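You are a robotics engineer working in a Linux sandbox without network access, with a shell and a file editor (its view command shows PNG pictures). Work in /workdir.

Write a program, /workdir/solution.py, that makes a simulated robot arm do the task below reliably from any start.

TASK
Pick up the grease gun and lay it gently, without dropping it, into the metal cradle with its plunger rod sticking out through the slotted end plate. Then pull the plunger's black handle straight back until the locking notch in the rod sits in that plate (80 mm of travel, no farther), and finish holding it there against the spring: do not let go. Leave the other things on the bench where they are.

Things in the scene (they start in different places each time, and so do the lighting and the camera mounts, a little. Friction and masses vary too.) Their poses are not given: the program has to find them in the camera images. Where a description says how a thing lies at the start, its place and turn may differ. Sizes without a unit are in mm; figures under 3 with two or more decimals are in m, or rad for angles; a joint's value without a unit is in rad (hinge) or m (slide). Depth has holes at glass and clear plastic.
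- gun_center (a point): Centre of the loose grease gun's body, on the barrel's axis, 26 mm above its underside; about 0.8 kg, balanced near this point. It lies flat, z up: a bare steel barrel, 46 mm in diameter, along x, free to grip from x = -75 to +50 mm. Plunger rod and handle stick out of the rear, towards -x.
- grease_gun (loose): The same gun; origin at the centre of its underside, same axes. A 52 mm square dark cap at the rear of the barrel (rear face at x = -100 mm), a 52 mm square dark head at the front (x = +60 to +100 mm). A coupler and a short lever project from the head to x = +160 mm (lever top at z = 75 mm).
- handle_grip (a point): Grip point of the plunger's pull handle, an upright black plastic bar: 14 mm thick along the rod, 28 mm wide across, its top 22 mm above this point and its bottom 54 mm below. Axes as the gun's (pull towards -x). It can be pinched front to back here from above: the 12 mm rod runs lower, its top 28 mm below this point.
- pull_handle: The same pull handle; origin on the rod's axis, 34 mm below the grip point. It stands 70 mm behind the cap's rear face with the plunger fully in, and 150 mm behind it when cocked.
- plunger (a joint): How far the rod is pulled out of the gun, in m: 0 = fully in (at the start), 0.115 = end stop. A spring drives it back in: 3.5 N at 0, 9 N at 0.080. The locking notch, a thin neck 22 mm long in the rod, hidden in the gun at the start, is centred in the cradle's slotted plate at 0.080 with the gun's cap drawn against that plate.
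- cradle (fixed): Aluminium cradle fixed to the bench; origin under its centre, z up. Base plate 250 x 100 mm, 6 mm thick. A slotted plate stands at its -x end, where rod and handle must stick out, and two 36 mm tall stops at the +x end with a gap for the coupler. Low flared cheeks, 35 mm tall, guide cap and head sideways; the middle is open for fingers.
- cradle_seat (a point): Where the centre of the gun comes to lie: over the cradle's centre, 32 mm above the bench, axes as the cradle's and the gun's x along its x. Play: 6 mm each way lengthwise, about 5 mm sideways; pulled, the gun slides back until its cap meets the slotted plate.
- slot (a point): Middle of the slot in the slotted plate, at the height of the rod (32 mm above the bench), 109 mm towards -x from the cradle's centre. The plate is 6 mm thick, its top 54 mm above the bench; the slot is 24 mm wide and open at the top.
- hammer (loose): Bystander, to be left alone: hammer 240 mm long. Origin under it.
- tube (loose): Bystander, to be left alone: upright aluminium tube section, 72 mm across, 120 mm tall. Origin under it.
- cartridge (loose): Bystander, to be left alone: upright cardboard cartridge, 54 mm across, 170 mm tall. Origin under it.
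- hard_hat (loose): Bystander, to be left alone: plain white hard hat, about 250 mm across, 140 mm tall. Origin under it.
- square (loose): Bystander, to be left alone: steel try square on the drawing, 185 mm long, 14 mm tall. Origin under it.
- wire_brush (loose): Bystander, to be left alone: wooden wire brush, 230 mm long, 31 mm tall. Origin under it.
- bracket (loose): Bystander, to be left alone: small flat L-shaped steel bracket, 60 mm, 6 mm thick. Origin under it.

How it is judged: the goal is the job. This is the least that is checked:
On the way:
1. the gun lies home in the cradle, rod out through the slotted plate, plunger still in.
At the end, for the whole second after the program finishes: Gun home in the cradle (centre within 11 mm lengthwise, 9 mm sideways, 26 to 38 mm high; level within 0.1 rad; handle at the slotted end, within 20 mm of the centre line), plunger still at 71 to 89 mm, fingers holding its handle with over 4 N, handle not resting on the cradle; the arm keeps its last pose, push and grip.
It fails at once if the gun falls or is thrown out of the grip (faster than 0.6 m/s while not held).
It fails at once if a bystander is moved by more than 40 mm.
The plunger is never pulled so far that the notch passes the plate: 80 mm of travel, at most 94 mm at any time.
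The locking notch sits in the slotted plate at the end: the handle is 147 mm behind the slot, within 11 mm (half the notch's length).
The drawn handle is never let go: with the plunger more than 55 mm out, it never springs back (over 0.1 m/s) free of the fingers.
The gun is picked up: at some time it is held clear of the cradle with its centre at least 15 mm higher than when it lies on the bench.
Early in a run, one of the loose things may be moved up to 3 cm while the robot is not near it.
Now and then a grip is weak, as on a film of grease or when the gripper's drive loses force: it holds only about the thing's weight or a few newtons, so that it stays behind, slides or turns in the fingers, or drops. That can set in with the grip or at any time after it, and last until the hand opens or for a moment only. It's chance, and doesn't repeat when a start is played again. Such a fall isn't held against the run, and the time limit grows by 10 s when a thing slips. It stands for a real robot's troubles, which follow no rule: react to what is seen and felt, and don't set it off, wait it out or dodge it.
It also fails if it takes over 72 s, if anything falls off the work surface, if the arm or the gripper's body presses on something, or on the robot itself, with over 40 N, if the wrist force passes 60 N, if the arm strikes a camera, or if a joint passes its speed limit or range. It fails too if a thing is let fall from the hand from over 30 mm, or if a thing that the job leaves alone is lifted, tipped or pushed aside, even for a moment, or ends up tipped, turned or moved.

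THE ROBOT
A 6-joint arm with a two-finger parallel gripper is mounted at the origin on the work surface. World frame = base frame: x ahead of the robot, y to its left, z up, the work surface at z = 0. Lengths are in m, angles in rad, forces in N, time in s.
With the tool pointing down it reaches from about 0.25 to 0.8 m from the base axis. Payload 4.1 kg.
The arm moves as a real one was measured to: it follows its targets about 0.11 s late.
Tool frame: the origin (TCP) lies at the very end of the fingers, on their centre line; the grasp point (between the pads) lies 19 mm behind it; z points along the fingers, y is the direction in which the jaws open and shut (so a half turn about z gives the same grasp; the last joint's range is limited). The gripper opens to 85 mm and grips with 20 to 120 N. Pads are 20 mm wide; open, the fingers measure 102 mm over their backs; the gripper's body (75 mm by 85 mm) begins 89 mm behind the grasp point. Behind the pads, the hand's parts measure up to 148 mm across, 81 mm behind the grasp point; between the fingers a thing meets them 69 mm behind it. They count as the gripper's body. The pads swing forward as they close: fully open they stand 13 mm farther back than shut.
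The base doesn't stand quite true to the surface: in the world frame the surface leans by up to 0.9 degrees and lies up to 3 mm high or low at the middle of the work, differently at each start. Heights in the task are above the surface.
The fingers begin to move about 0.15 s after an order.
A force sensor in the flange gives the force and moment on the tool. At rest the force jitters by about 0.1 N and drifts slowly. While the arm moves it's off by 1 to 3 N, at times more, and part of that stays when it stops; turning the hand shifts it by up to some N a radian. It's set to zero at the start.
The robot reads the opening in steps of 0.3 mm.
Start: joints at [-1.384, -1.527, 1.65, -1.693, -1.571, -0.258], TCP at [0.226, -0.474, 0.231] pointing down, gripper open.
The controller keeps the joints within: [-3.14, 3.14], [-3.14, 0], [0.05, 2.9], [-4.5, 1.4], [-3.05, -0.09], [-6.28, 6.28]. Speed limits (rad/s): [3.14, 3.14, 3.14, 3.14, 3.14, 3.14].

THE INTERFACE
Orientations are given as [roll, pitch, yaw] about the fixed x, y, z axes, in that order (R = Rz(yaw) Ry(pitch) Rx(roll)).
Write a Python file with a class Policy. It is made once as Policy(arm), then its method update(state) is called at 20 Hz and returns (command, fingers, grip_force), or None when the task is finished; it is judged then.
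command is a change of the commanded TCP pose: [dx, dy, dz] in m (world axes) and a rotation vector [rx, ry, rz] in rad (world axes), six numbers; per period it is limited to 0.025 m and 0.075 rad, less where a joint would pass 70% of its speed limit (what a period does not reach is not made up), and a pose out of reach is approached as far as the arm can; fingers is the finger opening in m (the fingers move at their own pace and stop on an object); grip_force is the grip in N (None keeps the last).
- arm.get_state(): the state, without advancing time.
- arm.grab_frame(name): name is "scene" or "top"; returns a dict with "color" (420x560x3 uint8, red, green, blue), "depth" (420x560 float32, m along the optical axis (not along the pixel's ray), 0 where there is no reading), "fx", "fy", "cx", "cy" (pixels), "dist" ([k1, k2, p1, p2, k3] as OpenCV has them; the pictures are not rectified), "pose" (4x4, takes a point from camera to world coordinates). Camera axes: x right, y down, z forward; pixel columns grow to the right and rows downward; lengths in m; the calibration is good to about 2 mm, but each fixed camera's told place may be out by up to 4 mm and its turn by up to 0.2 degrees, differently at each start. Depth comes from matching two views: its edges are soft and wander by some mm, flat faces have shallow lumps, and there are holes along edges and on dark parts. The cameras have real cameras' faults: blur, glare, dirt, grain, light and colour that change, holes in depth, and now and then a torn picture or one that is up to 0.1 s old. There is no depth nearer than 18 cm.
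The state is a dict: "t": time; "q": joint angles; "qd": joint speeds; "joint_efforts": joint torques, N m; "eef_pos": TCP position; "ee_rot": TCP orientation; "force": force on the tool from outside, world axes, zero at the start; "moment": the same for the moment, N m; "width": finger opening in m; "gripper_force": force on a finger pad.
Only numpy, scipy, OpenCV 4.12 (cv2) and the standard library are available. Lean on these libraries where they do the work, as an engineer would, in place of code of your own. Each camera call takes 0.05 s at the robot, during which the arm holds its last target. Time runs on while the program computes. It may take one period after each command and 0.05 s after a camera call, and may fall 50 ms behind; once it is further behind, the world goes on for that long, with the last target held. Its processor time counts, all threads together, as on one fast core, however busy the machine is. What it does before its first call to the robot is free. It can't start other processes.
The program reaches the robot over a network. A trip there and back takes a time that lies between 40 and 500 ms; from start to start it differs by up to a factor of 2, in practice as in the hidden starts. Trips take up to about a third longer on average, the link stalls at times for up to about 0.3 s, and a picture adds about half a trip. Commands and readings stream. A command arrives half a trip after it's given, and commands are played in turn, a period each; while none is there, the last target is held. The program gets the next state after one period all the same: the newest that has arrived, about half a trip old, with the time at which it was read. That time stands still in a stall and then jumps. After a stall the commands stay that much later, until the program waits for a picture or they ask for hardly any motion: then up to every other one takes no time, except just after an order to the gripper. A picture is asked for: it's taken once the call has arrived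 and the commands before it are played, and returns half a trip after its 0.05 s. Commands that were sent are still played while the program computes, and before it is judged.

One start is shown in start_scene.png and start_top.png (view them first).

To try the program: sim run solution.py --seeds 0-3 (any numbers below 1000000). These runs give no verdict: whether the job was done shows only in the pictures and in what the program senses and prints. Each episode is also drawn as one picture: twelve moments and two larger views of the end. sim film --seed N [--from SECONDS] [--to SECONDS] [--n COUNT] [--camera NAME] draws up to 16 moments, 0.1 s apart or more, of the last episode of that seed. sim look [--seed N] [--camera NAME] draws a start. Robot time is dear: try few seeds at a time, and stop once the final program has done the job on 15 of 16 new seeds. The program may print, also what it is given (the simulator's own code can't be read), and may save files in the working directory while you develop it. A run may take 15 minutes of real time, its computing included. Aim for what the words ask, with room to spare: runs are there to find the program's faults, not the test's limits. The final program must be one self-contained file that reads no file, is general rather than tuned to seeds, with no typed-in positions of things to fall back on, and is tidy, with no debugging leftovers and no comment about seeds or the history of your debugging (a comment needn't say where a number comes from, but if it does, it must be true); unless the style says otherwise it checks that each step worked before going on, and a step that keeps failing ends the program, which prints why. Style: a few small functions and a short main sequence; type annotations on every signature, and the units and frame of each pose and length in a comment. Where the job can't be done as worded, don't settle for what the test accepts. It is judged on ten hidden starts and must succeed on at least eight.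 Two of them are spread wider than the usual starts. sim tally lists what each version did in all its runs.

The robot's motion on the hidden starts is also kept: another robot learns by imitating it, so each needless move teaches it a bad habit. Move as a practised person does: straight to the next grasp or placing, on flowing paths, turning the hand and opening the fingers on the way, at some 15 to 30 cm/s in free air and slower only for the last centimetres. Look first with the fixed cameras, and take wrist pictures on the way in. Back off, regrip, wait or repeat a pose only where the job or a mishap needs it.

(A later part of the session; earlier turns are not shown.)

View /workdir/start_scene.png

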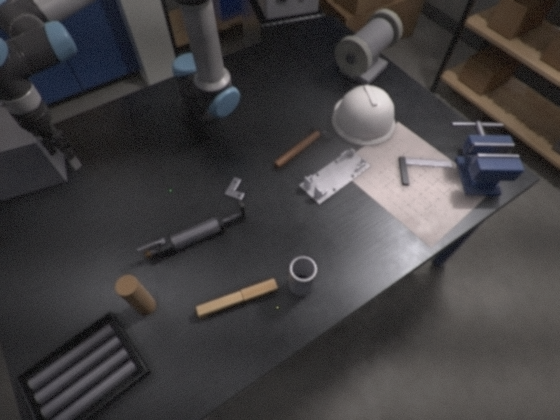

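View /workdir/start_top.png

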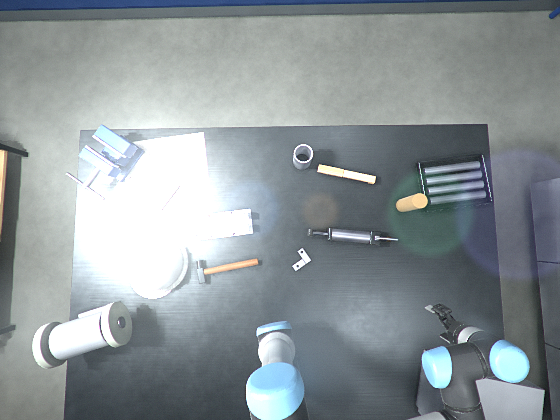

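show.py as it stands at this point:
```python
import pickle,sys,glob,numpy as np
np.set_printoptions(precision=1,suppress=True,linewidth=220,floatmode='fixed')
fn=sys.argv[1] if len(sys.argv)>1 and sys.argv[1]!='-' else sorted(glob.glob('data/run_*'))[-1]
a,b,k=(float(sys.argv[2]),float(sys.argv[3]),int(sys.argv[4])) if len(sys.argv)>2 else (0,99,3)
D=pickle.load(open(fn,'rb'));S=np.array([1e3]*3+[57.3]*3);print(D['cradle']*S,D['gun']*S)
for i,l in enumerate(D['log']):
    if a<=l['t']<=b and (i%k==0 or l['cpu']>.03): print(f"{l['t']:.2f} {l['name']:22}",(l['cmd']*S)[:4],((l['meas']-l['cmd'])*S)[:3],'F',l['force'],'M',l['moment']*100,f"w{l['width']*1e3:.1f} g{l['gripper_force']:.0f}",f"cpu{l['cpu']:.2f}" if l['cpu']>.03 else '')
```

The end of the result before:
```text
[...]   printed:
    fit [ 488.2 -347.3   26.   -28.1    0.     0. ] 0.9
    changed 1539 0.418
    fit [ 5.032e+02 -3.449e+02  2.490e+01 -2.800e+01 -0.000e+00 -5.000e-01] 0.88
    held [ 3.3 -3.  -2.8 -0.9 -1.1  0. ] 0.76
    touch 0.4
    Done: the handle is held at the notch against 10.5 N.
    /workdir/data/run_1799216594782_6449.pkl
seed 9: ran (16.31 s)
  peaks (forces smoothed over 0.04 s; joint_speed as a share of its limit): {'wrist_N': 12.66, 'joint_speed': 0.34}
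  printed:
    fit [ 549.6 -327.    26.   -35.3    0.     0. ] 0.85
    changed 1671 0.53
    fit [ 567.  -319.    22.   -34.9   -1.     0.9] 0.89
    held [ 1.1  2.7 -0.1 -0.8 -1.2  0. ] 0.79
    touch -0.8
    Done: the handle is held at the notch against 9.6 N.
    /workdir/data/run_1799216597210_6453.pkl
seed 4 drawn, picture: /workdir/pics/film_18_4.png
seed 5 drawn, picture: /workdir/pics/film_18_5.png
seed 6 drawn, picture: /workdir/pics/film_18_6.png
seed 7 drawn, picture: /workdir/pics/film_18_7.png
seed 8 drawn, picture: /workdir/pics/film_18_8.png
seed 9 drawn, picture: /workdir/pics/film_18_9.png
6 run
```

```bash
cd /workdir; python show.py data/run_1799216539330_5840.pkl 2.8 9.5 1 | cut -c1-170; python show.py data/run_1799216539283_5843.pkl 7 9.3 1| cut -c1-170
```

View /workdir/pics/film_18_7.png

```text
[588.4 190.9   0.0  80.1   0.0   0.0] [590.6 189.5  32.0  80.1   0.0   0.0]
2.82 grip_gun/follow        [ 522.4 -221.6   52.3  -58.8] [ 0.2 -0.1 30.8] F [ 0.5 -0.1  0.7] M [-1.9 -1.0  0.6] w76.1 g0 
2.87 grip_gun/follow        [ 522.4 -221.6   45.1  -58.8] [ 0.2 -0.1 32.6] F [0.4 0.4 1.2] M [-2.2  0.0 -1.0] w76.1 g0 
2.92 grip_gun/follow        [ 522.4 -221.6   37.9  -58.8] [ 0.2 -0.1 33.6] F [-0.4  0.0  0.3] M [-2.2 -1.1  0.4] w76.1 g0 
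2.97 grip_gun/follow        [ 522.4 -221.6   30.8  -58.8] [ 0.1 -0.1 33.9] F [-0.7 -0.2  0.2] M [-3.2  2.7 -0.1] w76.1 g0 
3.02 grip_gun/follow        [ 522.4 -221.6   24.2  -58.8] [ 0.1 -0.1 33.5] F [-0.5  0.0  1.2] M [-1.5  0.8  0.8] w76.1 g0 
3.07 grip_gun/follow        [ 522.4 -221.6   18.6  -58.8] [ 0.1 -0.1 32.0] F [-0.4 -0.4  0.3] M [-4.4  2.2 -0.3] w76.1 g0 
3.12 grip_gun/follow        [ 522.4 -221.6   14.2  -58.8] [ 0.1 -0.1 29.2] F [ 0.6 -0.7  0.2] M [-5.2 -1.2 -1.2] w76.1 g0 
3.17 grip_gun/follow        [ 522.4 -221.6   11.4  -58.8] [ 0.1 -0.1 25.0] F [ 0.9  0.2 -0.1] M [-0.9  0.6  2.3] w76.1 g0 
3.22 grip_gun/follow        [ 522.4 -221.6    9.8  -58.8] [ 0.0 -0.0 19.7] F [-0.0  0.0  0.4] M [-3.1  1.6 -0.1] w76.1 g0 
3.27 grip_gun/follow        [ 522.4 -221.6    9.1  -58.8] [-0.0  0.0 14.2] F [ 0.3 -0.3 -0.3] M [-2.8  0.4  0.2] w76.1 g0 
3.32 grip_gun/follow        [ 522.4 -221.6    9.0  -58.8] [-0.1  0.1  9.2] F [-0.4  0.1 -0.4] M [-3.5  2.0  1.6] w76.1 g0 
3.37 close/wait             [ 522.4 -221.6    9.0  -58.8] [-0.1  0.1  5.3] F [-0.4 -0.7  0.1] M [-3.8  1.9 -0.6] w76.1 g0 
3.42 close/wait             [ 522.4 -221.6    9.0  -58.8] [-0.1  0.1  2.8] F [-0.3  0.1 -0.3] M [-3.1  0.7 -0.5] w76.1 g0 
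3.47 close/wait             [ 522.4 -221.6    9.0  -58.8] [-0.1  0.1  1.2] F [-0.1 -0.6  0.2] M [-4.4  0.2 -0.9] w76.1 g0 
3.52 close/wait             [ 522.4 -221.6    9.0  -58.8] [-0.1  0.1  0.4] F [-0.3 -0.3  0.7] M [-3.8  0.9 -0.5] w76.1 g0 
3.57 close/wait             [ 522.4 -221.6    9.0  -58.8] [-0.1  0.0  0.1] F [-0.7  0.2  0.7] M [-3.3  0.7 -0.2] w76.1 g0 
3.62 close/wait             [ 522.4 -221.6    9.0  -58.8] [-0.0  0.0  0.0] F [-0.7  0.0  0.5] M [-2.4  0.5 -0.3] w74.5 g0 
3.67 close/wait             [ 522.4 -221.6    9.0  -58.8] [-0.0  0.0  0.0] F [-0.8 -0.2  0.3] M [-1.7  0.9 -1.4] w67.6 g0 
3.72 close/wait             [ 522.4 -221.6    9.0  -58.8] [-0.0  0.0 -0.0] F [-0.8 -0.1  0.2] M [-1.8  2.4 -1.0] w60.1 g0 
3.77 close/wait             [ 522.4 -221.6    9.0  -58.8] [-0.0  0.0 -0.0] F [-0.7  0.1  0.3] M [-3.0  3.3 -0.2] w52.7 g0 
3.82 close/wait             [ 522.4 -221.6    9.0  -58.8] [0.1 0.1 0.0] F [ 4.3  7.1 14.6] M [149.1 -78.4   4.1] w45.2 g10 
3.87 carry_gun/follow       [ 522.4 -221.6    9.1  -58.8] [ 0.6 -0.2  0.6] F [-1.4  2.4  8.9] M [61.1  8.6  0.9] w42.1 g62 
3.92 carry_gun/follow       [ 522.4 -221.6    9.8  -58.8] [ 0.6 -0.2 -0.0] F [-1.2  1.6 10.0] M [48.6  2.2  0.8] w42.1 g62 
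3.97 carry_gun/follow       [ 522.4 -221.6   11.4  -58.8] [ 0.6 -0.2 -1.7] F [-1.1  2.1  9.8] M [48.9  1.2 -0.0] w42.1 g62 
4.02 carry_gun/follow       [ 522.4 -221.6   14.4  -58.8] [ 0.6 -0.3 -4.7] F [0.2 1.8 8.0] M [ 25.4 -19.7  -1.5] w42.1 g62 
4.07 carry_gun/follow       [ 522.5 -221.4   18.8  -58.7] [ 0.4 -0.4 -9.2] F [-0.2  1.0 -2.5] M [ -7.5 -16.2  -0.1] w44.5 g22 
4.12 carry_gun/follow       [ 522.6 -220.4   24.3  -58.4] [ -0.1  -1.2 -14.6] F [ 0.5  0.3 -1.7] M [ -1.4 -31.1   0.1] w44.7 g19 
4.17 carry_gun/follow       [ 523.0 -218.1   30.4  -57.6] [ -0.6  -3.4 -19.7] F [ 0.1  0.3 -2.1] M [ 13.7 -27.8  -0.9] w44.7 g19 
4.22 carry_gun/follow       [ 523.7 -213.7   36.7  -56.1] [ -1.4  -7.6 -24.0] F [ 0.2 -0.5 -3.0] M [  8.6 -19.8  -2.0] w44.7 g18 
4.27 carry_gun/follow       [ 524.7 -207.2   43.2  -54.0] [ -2.5 -14.0 -27.1] F [-0.3 -0.6 -2.8] M [-13.2  11.2   0.0] w44.7 g17 
4.32 carry_gun/follow       [ 526.1 -198.8   49.9  -51.1] [ -3.8 -21.9 -29.4] F [-2.5 -1.2 -2.2] M [-30.3  34.5  -5.7] w44.2 g21 
4.37 carry_gun/follow       [ 527.6 -188.9   57.0  -47.8] [ -5.1 -30.2 -31.0] F [-0.9 -1.7  2.3] M [-47.6  53.7 -10.1] w43.4 g22 
4.42 carry_gun/follow       [ 529.3 -178.3   64.5  -44.2] [ -6.0 -38.1 -32.2] F [-3.4 -4.6 13.7] M [-93.1 112.8 -14.9] w40.3 g22 
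4.47 open/wait              [ 529.3 -178.3   64.5  -44.2] [ -4.7 -33.9 -25.0] F [-6.0 -5.3 27.7] M [-154.4  195.5  -18.6] w32.4 g24 
4.52 open/wait              [ 529.3 -178.3   64.5  -44.2] [ -3.3 -27.2 -18.0] F [-2.7 -2.9  6.0] M [-59.2  46.9  -2.5] w20.3 g2 
4.57 open/wait              [ 529.3 -178.3   64.5  -44.2] [ -2.5 -17.6 -12.2] F [-1.3  0.5 -0.2] M [-4.4  7.6  0.4] w8.0 g0 
4.62 open/wait              [ 529.3 -178.3   64.5  -44.2] [-1.1 -8.8 -6.1] F [-0.4  2.5  0.7] M [27.9 -2.3  1.1] w0.3 g0 
4.67 open/wait              [ 529.3 -178.3   64.5  -44.2] [-0.1 -3.7 -2.2] F [-0.7  1.2  0.5] M [16.7  0.0  1.0] w0.0 g0 
4.72 open/wait              [ 529.3 -178.3   64.5  -44.2] [ 0.1 -1.4 -0.7] F [-0.2  0.9  1.2] M [8.1 0.3 0.7] w1.3 g0 
4.77 open/wait              [ 529.3 -178.3   64.5  -44.2] [ 0.1 -0.5 -0.2] F [-1.2  0.4  0.4] M [0.1 4.0 0.0] w8.5 g0 
4.82 open/wait              [ 529.3 -178.3   64.5  -44.2] [ 0.1 -0.2 -0.0] F [-1.0  0.0  1.1] M [0.0 0.4 0.8] w15.9 g0 
4.87 open/wait              [ 529.3 -178.3   64.5  -44.2] [ 0.1 -0.1  0.0] F [-0.7  0.5  0.9] M [-0.2  2.6 -1.7] w23.4 g0 
4.92 open/wait              [ 529.3 -178.3   64.5  -44.2] [ 0.0 -0.0  0.0] F [-0.7 -0.2  0.8] M [-3.8  1.7 -0.7] w30.8 g0 
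4.97 open/wait              [ 529.3 -178.3   64.5  -44.2] [ 0.0 -0.0  0.0] F [-0.6 -0.2  0.6] M [-2.6  1.4  0.4] w38.3 g0 
5.02 recover/follow         [ 529.3 -178.3   64.6  -44.2] [ 0.0  0.0 -0.1] F [-0.5 -0.2  1.0] M [-2.6  1.8  0.0] w46.0 g0 
5.07 recover/follow         [ 529.3 -178.3   65.3  -44.2] [ 0.0  0.0 -0.8] F [-0.7 -0.3  0.6] M [-3.0  1.8  0.3] w53.5 g0 
5.12 recover/follow         [ 529.3 -178.3   67.1  -44.2] [-0.0  0.0 -2.6] F [-0.6 -0.0  1.0] M [-2.7  1.0 -0.4] w60.9 g0 
5.17 recover/follow         [ 529.3 -178.3   70.3  -44.2] [-0.0  0.0 -5.7] F [-0.7  0.0  0.9] M [-2.2  1.8 -1.1] w68.4 g0 
5.22 recover/follow         [ 529.3 -178.3   75.0  -44.2] [ -0.0   0.0 -10.4] F [-0.8 -0.1  0.5] M [-2.9  1.1 -0.8] w75.3 g0 
5.27 recover/follow         [ 529.3 -178.3   81.2  -44.2] [ -0.1   0.0 -16.1] F [-0.7 -0.1  0.5] M [-3.8  0.5 -0.7] w76.1 g0 
5.32 recover/follow         [ 529.3 -178.3   88.4  -44.2] [ -0.1   0.0 -22.2] F [-1.0  0.0 -0.8] M [-2.6  4.3  0.9] w76.1 g0 
5.37 recover/follow         [ 529.3 -178.3   96.1  -44.2] [ -0.2   0.0 -27.5] F [-1.0  0.3 -1.3] M [-2.3  4.9  0.6] w76.1 g0 
5.42 recover/follow         [ 529.3 -178.3  103.3  -44.2] [ -0.2   0.1 -31.1] F [-0.1  1.0 -1.3] M [-0.2  3.2  1.8] w76.1 g0 
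5.47 recover/follow         [ 529.3 -178.3  109.5  -44.2] [ -0.2   0.1 -32.3] F [-0.5  1.4 -0.8] M [0.9 2.7 2.7] w76.1 g0 
5.52 recover/follow         [ 529.3 -178.3  114.2  -44.2] [ -0.1   0.0 -30.8] F [-0.3  1.2 -0.0] M [-1.4  2.0  0.9] w76.1 g0 
5.57 recover/follow         [ 529.3 -178.3  117.4  -44.2] [ -0.0   0.0 -27.0] F [-0.6  1.1 -0.5] M [-1.1  2.5  0.2] w76.1 g0 
5.62 recover/follow         [ 529.3 -178.3  119.1  -44.2] [  0.1  -0.0 -21.6] F [-0.3  0.1  0.1] M [-2.3  0.0  0.9] w76.1 g0 
5.67 recover/follow         [ 529.3 -178.3  119.8  -44.2] [  0.1  -0.1 -15.6] F [ 0.0  0.0 -0.2] M [-2.5  0.8  0.9] w76.1 g0 
5.72 recover/follow         [ 529.3 -178.3  120.0  -44.2] [  0.2  -0.1 -10.1] F [-0.5 -0.3 -0.1] M [-1.1  0.9  0.8] w76.1 g0 
5.77 reach_gun/follow       [ 529.4 -178.4  119.9  -44.2] [ 0.2  0.0 -5.7] F [-1.0  0.9  0.7] M [0.7 4.6 1.0] w76.1 g0 cpu0.39
6.16 reach_gun/follow       [ 529.4 -179.1  119.4  -44.5] [-0.1  0.8  0.6] F [-0.7  0.4  0.1] M [-1.4  3.5  1.2] w76.1 g0 
6.21 reach_gun/follow       [ 529.5 -180.7  118.3  -45.2] [-0.2  2.4  1.7] F [-0.9  0.6 -0.3] M [-1.1  2.5  0.8] w76.1 g0 
6.26 reach_gun/follow       [ 529.8 -183.6  116.2  -46.5] [-0.4  5.3  3.8] F [-0.4  0.8  0.2] M [-2.4  1.7  1.9] w76.1 g0 
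6.31 reach_gun/follow       [ 530.2 -188.0  113.1  -48.4] [-0.8  9.6  6.8] F [-0.9  1.0  0.3] M [ 0.0  2.9 -0.7] w76.1 g0 
6.36 reach_gun/follow       [ 530.6 -193.6  109.1  -50.9] [-1.2 14.7 10.5] F [-1.2  1.3  0.8] M [3.0 2.9 0.7] w76.1 g0 
6.41 reach_gun/follow       [ 531.1 -199.6  104.9  -53.5] [-1.6 19.6 14.0] F [-0.6  0.7  0.6] M [4.0 2.7 0.2] w76.1 g0 
6.46 reach_gun/follow       [ 531.6 -205.2  100.9  -55.9] [-1.8 23.1 16.5] F [-0.4  1.0  0.7] M [6.5 1.9 0.8] w76.1 g0 
6.51 reach_gun/follow       [ 532.0 -209.6   97.8  -57.8] [-1.9 24.1 17.2] F [-1.0  1.0  0.8] M [4.3 2.0 0.7] w76.1 g0 
6.56 reach_gun/follow       [ 532.2 -212.5   95.7  -59.1] [-1.7 22.5 16.1] F [-0.7  1.5  0.8] M [4.5 1.8 1.1] w76.1 g0 
6.61 reach_gun/follow       [ 532.4 -214.1   94.6  -59.8] [-1.4 18.8 13.4] F [0.5 0.4 1.8] M [-0.4 -1.4 -1.0] w76.1 g0 
6.66 reach_gun/follow       [ 532.4 -214.8   94.1  -60.1] [-1.1 14.0 10.0] F [0.2 0.5 1.0] M [-3.4  1.4  3.1] w76.1 g0 
6.71 reach_gun/follow       [ 532.4 -214.9   94.0  -60.2] [-0.8  9.3  6.6] F [ 0.1  0.1 -0.7] M [-9.5  1.0 -0.7] w76.1 g0 
6.76 grip_gun/follow        [ 532.4 -214.9   93.9  -60.2] [-0.5  5.5  3.9] F [-0.1 -1.2 -0.1] M [-11.3  -0.2  -1.0] w76.1 g0 
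6.98 grip_gun/follow        [ 532.4 -214.9   93.3  -60.2] [-0.1  0.1  0.7] F [-0.4 -0.1  0.8] M [-3.8  2.9  0.9] w76.1 g0 
7.03 grip_gun/follow        [ 532.4 -214.9   91.8  -60.2] [-0.0  0.0  2.2] F [-0.9  0.3  0.6] M [-4.2  1.0 -1.3] w76.1 g0 
7.08 grip_gun/follow        [ 532.4 -214.9   89.1  -60.2] [-0.0  0.0  4.8] F [-0.5 -0.1  0.5] M [-3.9  1.6 -0.1] w76.1 g0 
7.13 grip_gun/follow        [ 532.4 -214.9   85.1  -60.2] [ 0.0 -0.0  8.8] F [-0.4 -0.0  0.6] M [-1.5  1.4  0.5] w76.1 g0 
7.18 grip_gun/follow        [ 532.4 -214.9   79.8  -60.2] [ 0.0 -0.0 13.7] F [-0.2  0.1  1.0] M [-2.9  1.3  1.1] w76.1 g0 
7.23 grip_gun/follow        [ 532.4 -214.9   73.5  -60.2] [ 0.1 -0.0 19.1] F [-1.0  0.4  1.5] M [-2.1  1.7  1.3] w76.1 g0 
7.28 grip_gun/follow        [ 532.4 -214.9   66.6  -60.2] [ 0.1 -0.0 24.0] F [0.0 0.1 1.1] M [-1.9  1.0 -0.9] w76.1 g0 
7.33 grip_gun/follow        [ 532.4 -214.9   59.5  -60.2] [ 0.2 -0.0 28.0] F [0.5 0.3 0.6] M [-1.4  0.7  3.5] w76.1 g0 
7.38 grip_gun/follow        [ 532.4 -214.9   52.3  -60.2] [ 0.2 -0.1 30.8] F [-0.2  0.6  1.6] M [-3.6 -0.5 -0.5] w76.1 g0 
7.43 grip_gun/follow        [ 532.4 -214.9   45.1  -60.2] [ 0.2 -0.1 32.6] F [ 0.7 -0.3  1.1] M [-3.4 -1.6  0.1] w76.1 g0 
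7.48 grip_gun/follow        [ 532.4 -214.9   37.9  -60.2] [ 0.2 -0.1 33.6] F [-0.5 -0.1  0.4] M [-3.9  2.2 -0.7] w76.1 g0 
7.53 grip_gun/follow        [ 532.4 -214.9   30.8  -60.2] [ 0.1 -0.1 34.0] F [-0.2 -0.4  0.6] M [-3.7  0.5 -1.5] w76.1 g0 
7.58 grip_gun/follow        [ 532.4 -214.9   24.2  -60.2] [ 0.1 -0.1 33.5] F [-0.4  0.1  0.7] M [-3.0  0.6 -0.2] w76.1 g0 
7.63 grip_gun/follow        [ 532.4 -214.9   18.6  -60.2] [ 0.1 -0.1 32.0] F [0.7 0.2 0.4] M [-4.5 -1.9  0.1] w76.1 g0 
7.68 grip_gun/follow        [ 532.4 -214.9   14.2  -60.2] [ 0.1 -0.1 29.2] F [-0.6  0.5  0.1] M [-4.7  1.7  0.4] w76.1 g0 
7.73 grip_gun/follow        [ 532.4 -214.9   11.4  -60.2] [ 0.1 -0.0 25.0] F [ 0.6  0.6 -0.0] M [-0.2  0.2  0.5] w76.1 g0 
7.78 grip_gun/follow        [ 532.4 -214.9    9.8  -60.2] [ 0.0 -0.0 19.7] F [ 0.9  0.4 -0.3] M [-1.9 -0.2  0.7] w76.1 g0 
7.83 grip_gun/follow        [ 532.4 -214.9    9.1  -60.2] [-0.0  0.0 14.2] F [-0.1  0.2 -0.9] M [-3.4  1.8 -0.6] w76.1 g0 
7.88 grip_gun/follow        [ 532.4 -214.9    9.0  -60.2] [-0.1  0.1  9.2] F [-0.7  0.4  0.3] M [-2.0  2.9 -0.5] w76.1 g0 
7.93 close/wait             [ 532.4 -214.9    9.0  -60.2] [-0.1  0.1  5.3] F [-0.4  0.3 -0.8] M [-0.4  1.4 -0.3] w76.1 g0 
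7.98 close/wait             [ 532.4 -214.9    9.0  -60.2] [-0.1  0.1  2.8] F [ 0.4 -0.2  0.2] M [-3.2 -0.5  0.0] w76.1 g0 
8.03 close/wait             [ 532.4 -214.9    9.0  -60.2] [-0.1  0.1  1.2] F [ 0.3 -0.5  0.0] M [-4.1  0.1  0.9] w76.1 g0 
8.08 close/wait             [ 532.4 -214.9    9.0  -60.2] [-0.1  0.1  0.4] F [ 0.3 -0.1  0.0] M [-2.1  0.1  0.6] w76.1 g0 
8.13 close/wait             [ 532.4 -214.9    9.0  -60.2] [-0.1  0.0  0.1] F [-0.3 -0.2  0.1] M [-1.7  3.5 -1.3] w76.1 g0 
8.18 close/wait             [ 532.4 -214.9    9.0  -60.2] [-0.0  0.0  0.0] F [-0.2 -0.5 -0.5] M [-3.6  1.8  0.8] w74.5 g0 
8.23 close/wait             [ 532.4 -214.9    9.0  -60.2] [-0.0  0.0  0.0] F [-0.2 -0.6 -0.6] M [-2.5  1.4 -2.5] w67.6 g0 
8.28 close/wait             [ 532.4 -214.9    9.0  -60.2] [-0.0  0.0  0.0] F [-0.2 -0.4 -0.3] M [-4.8  0.8 -2.1] w60.1 g0 
8.33 close/wait             [ 532.4 -214.9    9.0  -60.2] [-0.0  0.0  0.0] F [-0.2 -0.6 -0.2] M [-3.7  1.7 -2.0] w52.7 g0 
8.38 close/wait             [ 532.4 -214.9    9.0  -60.2] [0.3 0.1 0.1] F [-2.9  0.9 14.1] M [-26.2 144.1  10.5] w45.2 g10 
8.43 carry_gun/follow       [ 532.4 -214.9    9.1  -60.2] [ 0.6 -0.3  0.7] F [-2.0  1.6 10.2] M [47.4 29.7  4.0] w42.1 g62 cpu0.03
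8.48 carry_gun/follow       [ 532.4 -214.9    9.8  -60.2] [ 0.6 -0.3  0.0] F [-1.2  1.1 10.9] M [37.1 25.9  3.9] w42.1 g62 
8.53 carry_gun/follow       [ 532.4 -214.9   11.4  -60.2] [ 0.6 -0.3 -1.6] F [-1.2  1.0 11.1] M [38.4 21.0  2.2] w42.1 g62 
8.58 carry_gun/follow       [ 532.4 -214.9   14.4  -60.2] [ 0.6 -0.3 -4.6] F [-0.8  1.0 10.4] M [29.0 12.9  1.9] w42.1 g62 
8.63 carry_gun/follow       [ 532.5 -214.7   18.8  -60.1] [ 0.5 -0.5 -8.9] F [ 1.4 -0.5  5.2] M [-10.0 -46.6   0.1] w42.1 g61 
8.68 carry_gun/follow       [ 532.6 -213.8   24.3  -59.8] [  0.2  -1.3 -14.3] F [ 0.3 -0.6 -3.0] M [-18.1 -28.0   2.1] w42.1 g61 
8.73 carry_gun/follow       [ 532.9 -211.5   30.5  -59.0] [ -0.8  -3.3 -20.0] F [-0.5  0.1 -8.5] M [-1.8 11.1  1.4] w42.1 g62 
8.78 carry_gun/follow       [ 533.5 -207.2   37.0  -57.5] [ -1.7  -7.3 -24.8] F [-0.3 -0.0 -8.4] M [-2.9  6.0  0.6] w42.1 g62 
8.83 carry_gun/follow       [ 534.4 -200.8   43.7  -55.3] [ -2.5 -13.5 -28.1] F [-0.2  0.3 -8.6] M [-10.2   4.7   0.6] w42.1 g62 
8.88 carry_gun/follow       [ 535.5 -192.5   50.5  -52.4] [ -3.6 -21.2 -30.4] F [ 0.2 -1.1 -7.9] M [-18.8   2.0  -2.3] w42.1 g62 
8.93 carry_gun/follow       [ 536.9 -182.8   57.7  -49.0] [ -4.6 -29.4 -32.1] F [-0.4 -0.9 -7.7] M [-26.1   5.2  -1.5] w42.1 g62 
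8.98 carry_gun/follow       [ 538.3 -172.3   65.3  -45.4] [ -5.6 -36.8 -33.7] F [-0.0 -0.7 -7.5] M [-32.3   6.7  -4.1] w42.1 g62 
9.03 carry_gun/follow       [ 539.8 -161.7   73.2  -41.7] [ -6.3 -42.6 -35.1] F [-0.4 -1.0 -7.4] M [-35.0   5.9  -0.6] w42.1 g62 
9.08 carry_gun/follow       [ 541.2 -151.0   81.2  -38.0] [ -6.8 -46.5 -36.4] F [-0.8 -1.0 -7.9] M [-30.4   6.9  -3.0] w42.1 g62 
9.13 carry_gun/follow       [ 542.7 -140.4   89.2  -34.3] [ -7.1 -48.8 -37.5] F [ 0.4 -1.2 -7.7] M [-23.5   3.6  -3.6] w42.1 g62 
9.18 carry_gun/follow       [ 544.2 -129.7   97.2  -30.6] [ -7.2 -49.9 -38.2] F [ 0.5 -0.1 -8.0] M [-13.9   2.5  -1.1] w42.1 g62 
9.23 carry_gun/follow       [ 545.6 -119.1  105.2  -26.9] [ -7.2 -50.3 -38.6] F [-0.8  0.4 -8.7] M [-8.4  4.2 -0.1] w42.1 g62 
9.28 carry_gun/follow       [ 547.1 -108.4  113.2  -23.3] [ -7.2 -50.5 -38.7] F [-0.6 -0.2 -7.6] M [-8.0  2.9  0.9] w42.1 g62 
9.33 carry_gun/follow       [548.6 -97.8 121.1 -19.6] [ -7.2 -50.6 -38.7] F [-0.6  0.1 -7.6] M [-3.3  3.2  1.4] w42.1 g62 
9.38 carry_gun/follow       [550.1 -87.1 128.6 -15.9] [ -7.2 -50.6 -38.2] F [-0.9  1.2 -6.9] M [-3.2  2.0  0.2] w42.1 g62 
9.43 carry_gun/follow       [551.5 -76.4 135.2 -12.2] [ -7.1 -50.6 -36.8] F [-2.4  0.6 -7.6] M [-4.9  3.6  2.2] w42.1 g62 
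9.48 carry_gun/follow       [553.0 -65.8 140.6  -8.5] [ -7.1 -50.7 -34.3] F [-1.1 -0.1 -6.9] M [-1.7  1.5  1.7] w42.1 g62 
[453.4 179.3   0.0  86.3   0.0   0.0] [455.6 178.1  32.0  86.3   0.0   0.0]
7.02 lay_gun/follow         [455.4 175.3  35.0 -93.9] [-0.5 -0.0 17.8] F [ 0.2 -1.0 -6.5] M [-4.4  0.1  1.1] w42.1 g62 
7.07 lay_gun/follow         [455.4 175.3  31.1 -93.9] [-0.5 -0.0 17.7] F [ 0.9 -0.9 -7.2] M [-5.8 -4.3  3.3] w42.1 g62 
7.12 lay_gun/follow         [455.4 175.3  27.4 -93.9] [-0.5 -0.0 17.4] F [ 0.8 -0.8 -7.1] M [-6.8 -4.0  0.8] w42.1 g62 
7.17 lay_gun/follow         [455.4 175.3  24.3 -93.9] [-0.5 -0.0 16.5] F [ 0.9 -1.6 -7.0] M [-4.1 -3.2  1.9] w42.1 g62 
7.21 lay_gun/follow         [455.4 175.3  21.9 -93.9] [-0.5 -0.0 15.6] F [ 1.0 -1.6 -7.2] M [-3.3 -1.3  1.1] w42.1 g62 
7.27 lay_gun/follow         [455.4 175.3  20.3 -93.9] [-0.5 -0.0 12.6] F [ 1.0 -0.5 -6.9] M [-1.9 -2.8  0.7] w42.1 g62 
7.32 lay_gun/follow         [455.4 175.3  19.4 -93.9] [-0.6 -0.0  9.8] F [ 0.6 -0.2 -6.5] M [ 0.2  0.1 -2.0] w42.1 g62 
7.37 lay_gun/follow         [455.4 175.3  19.1 -93.9] [-0.6 -0.1  6.8] F [ 0.7 -1.5 -7.3] M [-5.0 -1.1  2.0] w42.1 g62 
7.42 lay_gun/follow         [455.4 175.3  19.0 -93.9] [-0.7 -0.1  4.1] F [ 1.5 -0.7 -7.9] M [-4.5 -6.9  1.8] w42.1 g62 
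7.47 lay_gun/creep_down     [455.4 175.3  19.0 -93.9] [-0.6 -0.1  2.2] F [ 1.0 -1.5 -7.3] M [-4.5 -3.6  1.6] w42.1 g62 
7.52 lay_gun/creep_down     [455.4 175.3  18.6 -93.9] [-0.7 -0.1  1.2] F [ 1.3 -1.6 -7.8] M [-6.6 -2.4  0.4] w42.1 g62 
7.57 lay_gun/creep_down     [455.4 175.3  18.2 -93.9] [-0.7 -0.1  0.8] F [ 1.1 -1.8 -7.5] M [-6.1 -4.8  2.0] w42.1 g62 
7.62 lay_gun/creep_down     [455.4 175.3  17.8 -93.9] [-0.7 -0.1  0.8] F [ 1.1 -1.4 -7.1] M [-5.0 -3.4  0.5] w42.1 g62 
7.67 lay_gun/creep_down     [455.4 175.3  17.4 -93.9] [-0.6 -0.1  1.1] F [ 1.6 -1.2 -6.8] M [-4.2 -5.2 -0.8] w42.1 g62 
7.72 lay_gun/creep_down     [455.4 175.3  17.0 -93.9] [-0.6 -0.0  1.2] F [ 1.5 -0.9 -6.3] M [-2.7 -2.5 -2.0] w42.1 g62 
7.77 lay_gun/creep_down     [455.4 175.3  16.6 -93.9] [-0.6 -0.0  1.3] F [ 1.6 -1.0 -6.7] M [-4.0 -5.0  0.5] w42.1 g62 
7.82 lay_gun/creep_down     [455.4 175.3  16.2 -93.9] [-0.6 -0.0  1.3] F [ 1.5 -0.9 -7.1] M [-4.6 -4.6 -0.3] w42.1 g62 
7.87 lay_gun/creep_down     [455.4 175.3  15.8 -93.9] [-0.6 -0.1  1.3] F [ 1.0 -0.7 -6.6] M [-4.6 -2.0  0.2] w42.1 g62 
7.92 lay_gun/creep_down     [455.4 175.3  15.4 -93.9] [-0.6 -0.1  1.3] F [ 0.8 -1.0 -7.2] M [-4.7 -2.3 -1.2] w42.1 g62 
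7.97 lay_gun/creep_down     [455.4 175.3  15.0 -93.9] [-0.6 -0.0  1.3] F [ 1.0 -0.9 -6.1] M [-2.2  2.4 -0.6] w42.1 g62 
8.02 open/wait              [455.4 175.3  15.0 -93.9] [-0.4 -0.0  1.1] F [-1.1 -1.5  4.0] M [-10.2  82.3   3.6] w42.1 g63 
8.07 open/wait              [455.4 175.3  15.0 -93.9] [-0.1  0.0  1.1] F [-3.0 -1.9 10.3] M [-15.8 137.2   7.3] w42.1 g64 
8.12 open/wait              [455.4 175.3  15.0 -93.9] [0.2 0.0 1.0] F [-4.3 -2.3 16.9] M [-23.3 190.4  10.3] w42.1 g64 
8.17 open/wait              [455.4 175.3  15.0 -93.9] [0.4 0.1 0.9] F [-4.9 -2.5 20.5] M [-26.0 217.8  12.9] w42.1 g64 
8.22 open/wait              [455.4 175.3  15.0 -93.9] [0.5 0.1 0.9] F [-5.2 -2.7 21.7] M [-28.1 231.4  12.4] w42.1 g65 
8.27 open/wait              [455.4 175.3  15.0 -93.9] [0.4 0.1 0.7] F [ 2.4 -0.9 -5.6] M [  2.4 -38.0  -0.1] w44.7 g20 
8.32 reach_handle/follow    [455.4 175.3  15.1 -93.9] [0.0 0.0 0.0] F [ 0.9 -0.7  0.5] M [-3.3 -3.6 -0.0] w51.9 g0 
8.37 reach_handle/follow    [455.4 175.3  15.8 -93.9] [ 0.0  0.0 -0.7] F [ 0.7 -0.8  0.6] M [-2.5 -3.2  0.6] w59.1 g0 
8.42 reach_handle/follow    [455.4 175.3  17.4 -93.9] [ 0.0  0.0 -2.4] F [ 0.8 -0.8  0.4] M [-1.5 -2.9 -0.1] w59.9 g0 
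8.47 reach_handle/follow    [455.4 175.3  20.4 -93.9] [ 0.0  0.0 -5.4] F [ 0.5 -0.7  0.1] M [-2.1 -2.6 -0.8] w59.9 g0 
8.52 reach_handle/follow    [455.4 175.3  24.9 -93.9] [-0.1 -0.0 -9.8] F [ 0.8 -0.5  0.5] M [-1.6 -1.2  1.1] w59.9 g0 
8.57 reach_handle/follow    [455.4 175.3  30.8 -93.9] [ -0.1  -0.0 -15.1] F [ 0.9 -0.3  0.4] M [-1.4 -2.0 -0.5] w59.9 g0 
8.62 reach_handle/follow    [455.4 175.3  37.6 -93.9] [ -0.1  -0.0 -20.7] F [ 1.2 -0.5  0.0] M [-2.8 -3.7 -1.1] w59.9 g0 
8.67 reach_handle/follow    [455.4 175.3  45.0 -93.9] [ -0.2  -0.0 -25.7] F [ 0.6 -0.9 -1.0] M [-5.1 -5.1  1.8] w59.9 g0 
8.72 reach_handle/follow    [455.4 175.3  52.5 -93.9] [ -0.2  -0.0 -29.5] F [ 1.3 -1.2 -0.2] M [-4.2 -6.0  1.0] w59.9 g0 
8.77 reach_handle/follow    [455.4 175.3  60.0 -93.9] [ -0.2  -0.0 -32.0] F [ 0.8 -0.9 -0.8] M [-5.6 -5.9 -0.2] w59.9 g0 
8.82 reach_handle/follow    [455.4 175.2  67.4 -93.8] [ -0.1   0.1 -33.3] F [ 0.7 -0.9  0.0] M [-1.8 -4.5  0.4] w59.9 g0 
8.87 reach_handle/follow    [455.4 174.6  74.3 -93.5] [  0.0   0.7 -33.4] F [ 1.2 -1.8  0.0] M [-7.9 -5.8  2.7] w59.9 g0 
8.92 reach_handle/follow    [455.3 173.2  80.4 -92.7] [  0.2   2.2 -32.3] F [ 0.8 -1.0 -0.5] M [-4.9 -6.9  1.2] w59.9 g0 
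8.97 reach_handle/follow    [455.1 170.5  85.3 -91.2] [  0.4   4.8 -29.8] F [ 2.1 -0.6 -0.0] M [-2.3 -7.2 -3.7] w59.9 g0 
9.02 reach_handle/follow    [454.8 166.5  88.9 -89.1] [  0.7   8.7 -26.0] F [ 1.9 -0.4  0.3] M [-4.2 -7.9  0.8] w59.9 g0 
9.07 reach_handle/follow    [454.5 161.3  91.3 -86.3] [  1.0  13.4 -21.4] F [ 1.4 -0.9 -0.1] M [-2.5 -7.3 -0.7] w59.9 g0 
9.12 reach_handle/follow    [454.1 155.2  92.9 -83.0] [  1.4  18.4 -16.6] F [ 1.0 -0.1 -0.2] M [ 2.5 -6.2 -1.2] w59.9 g0 
9.17 reach_handle/follow    [453.7 148.6  94.0 -79.4] [  1.7  22.8 -12.3] F [-0.0 -0.6  0.6] M [ 0.9 -2.5  3.0] w59.9 g0 
9.22 reach_handle/follow    [453.2 142.0  95.0 -75.8] [ 1.9 26.2 -8.9] F [ 1.3 -1.3  0.5] M [ 1.4 -6.5  2.5] w59.9 g0 
9.27 reach_handle/follow    [452.8 135.3  96.0 -72.2] [ 2.0 28.4 -6.8] F [ 1.0 -1.1 -0.4] M [ 1.8 -6.3  0.9] w59.9 g0
```

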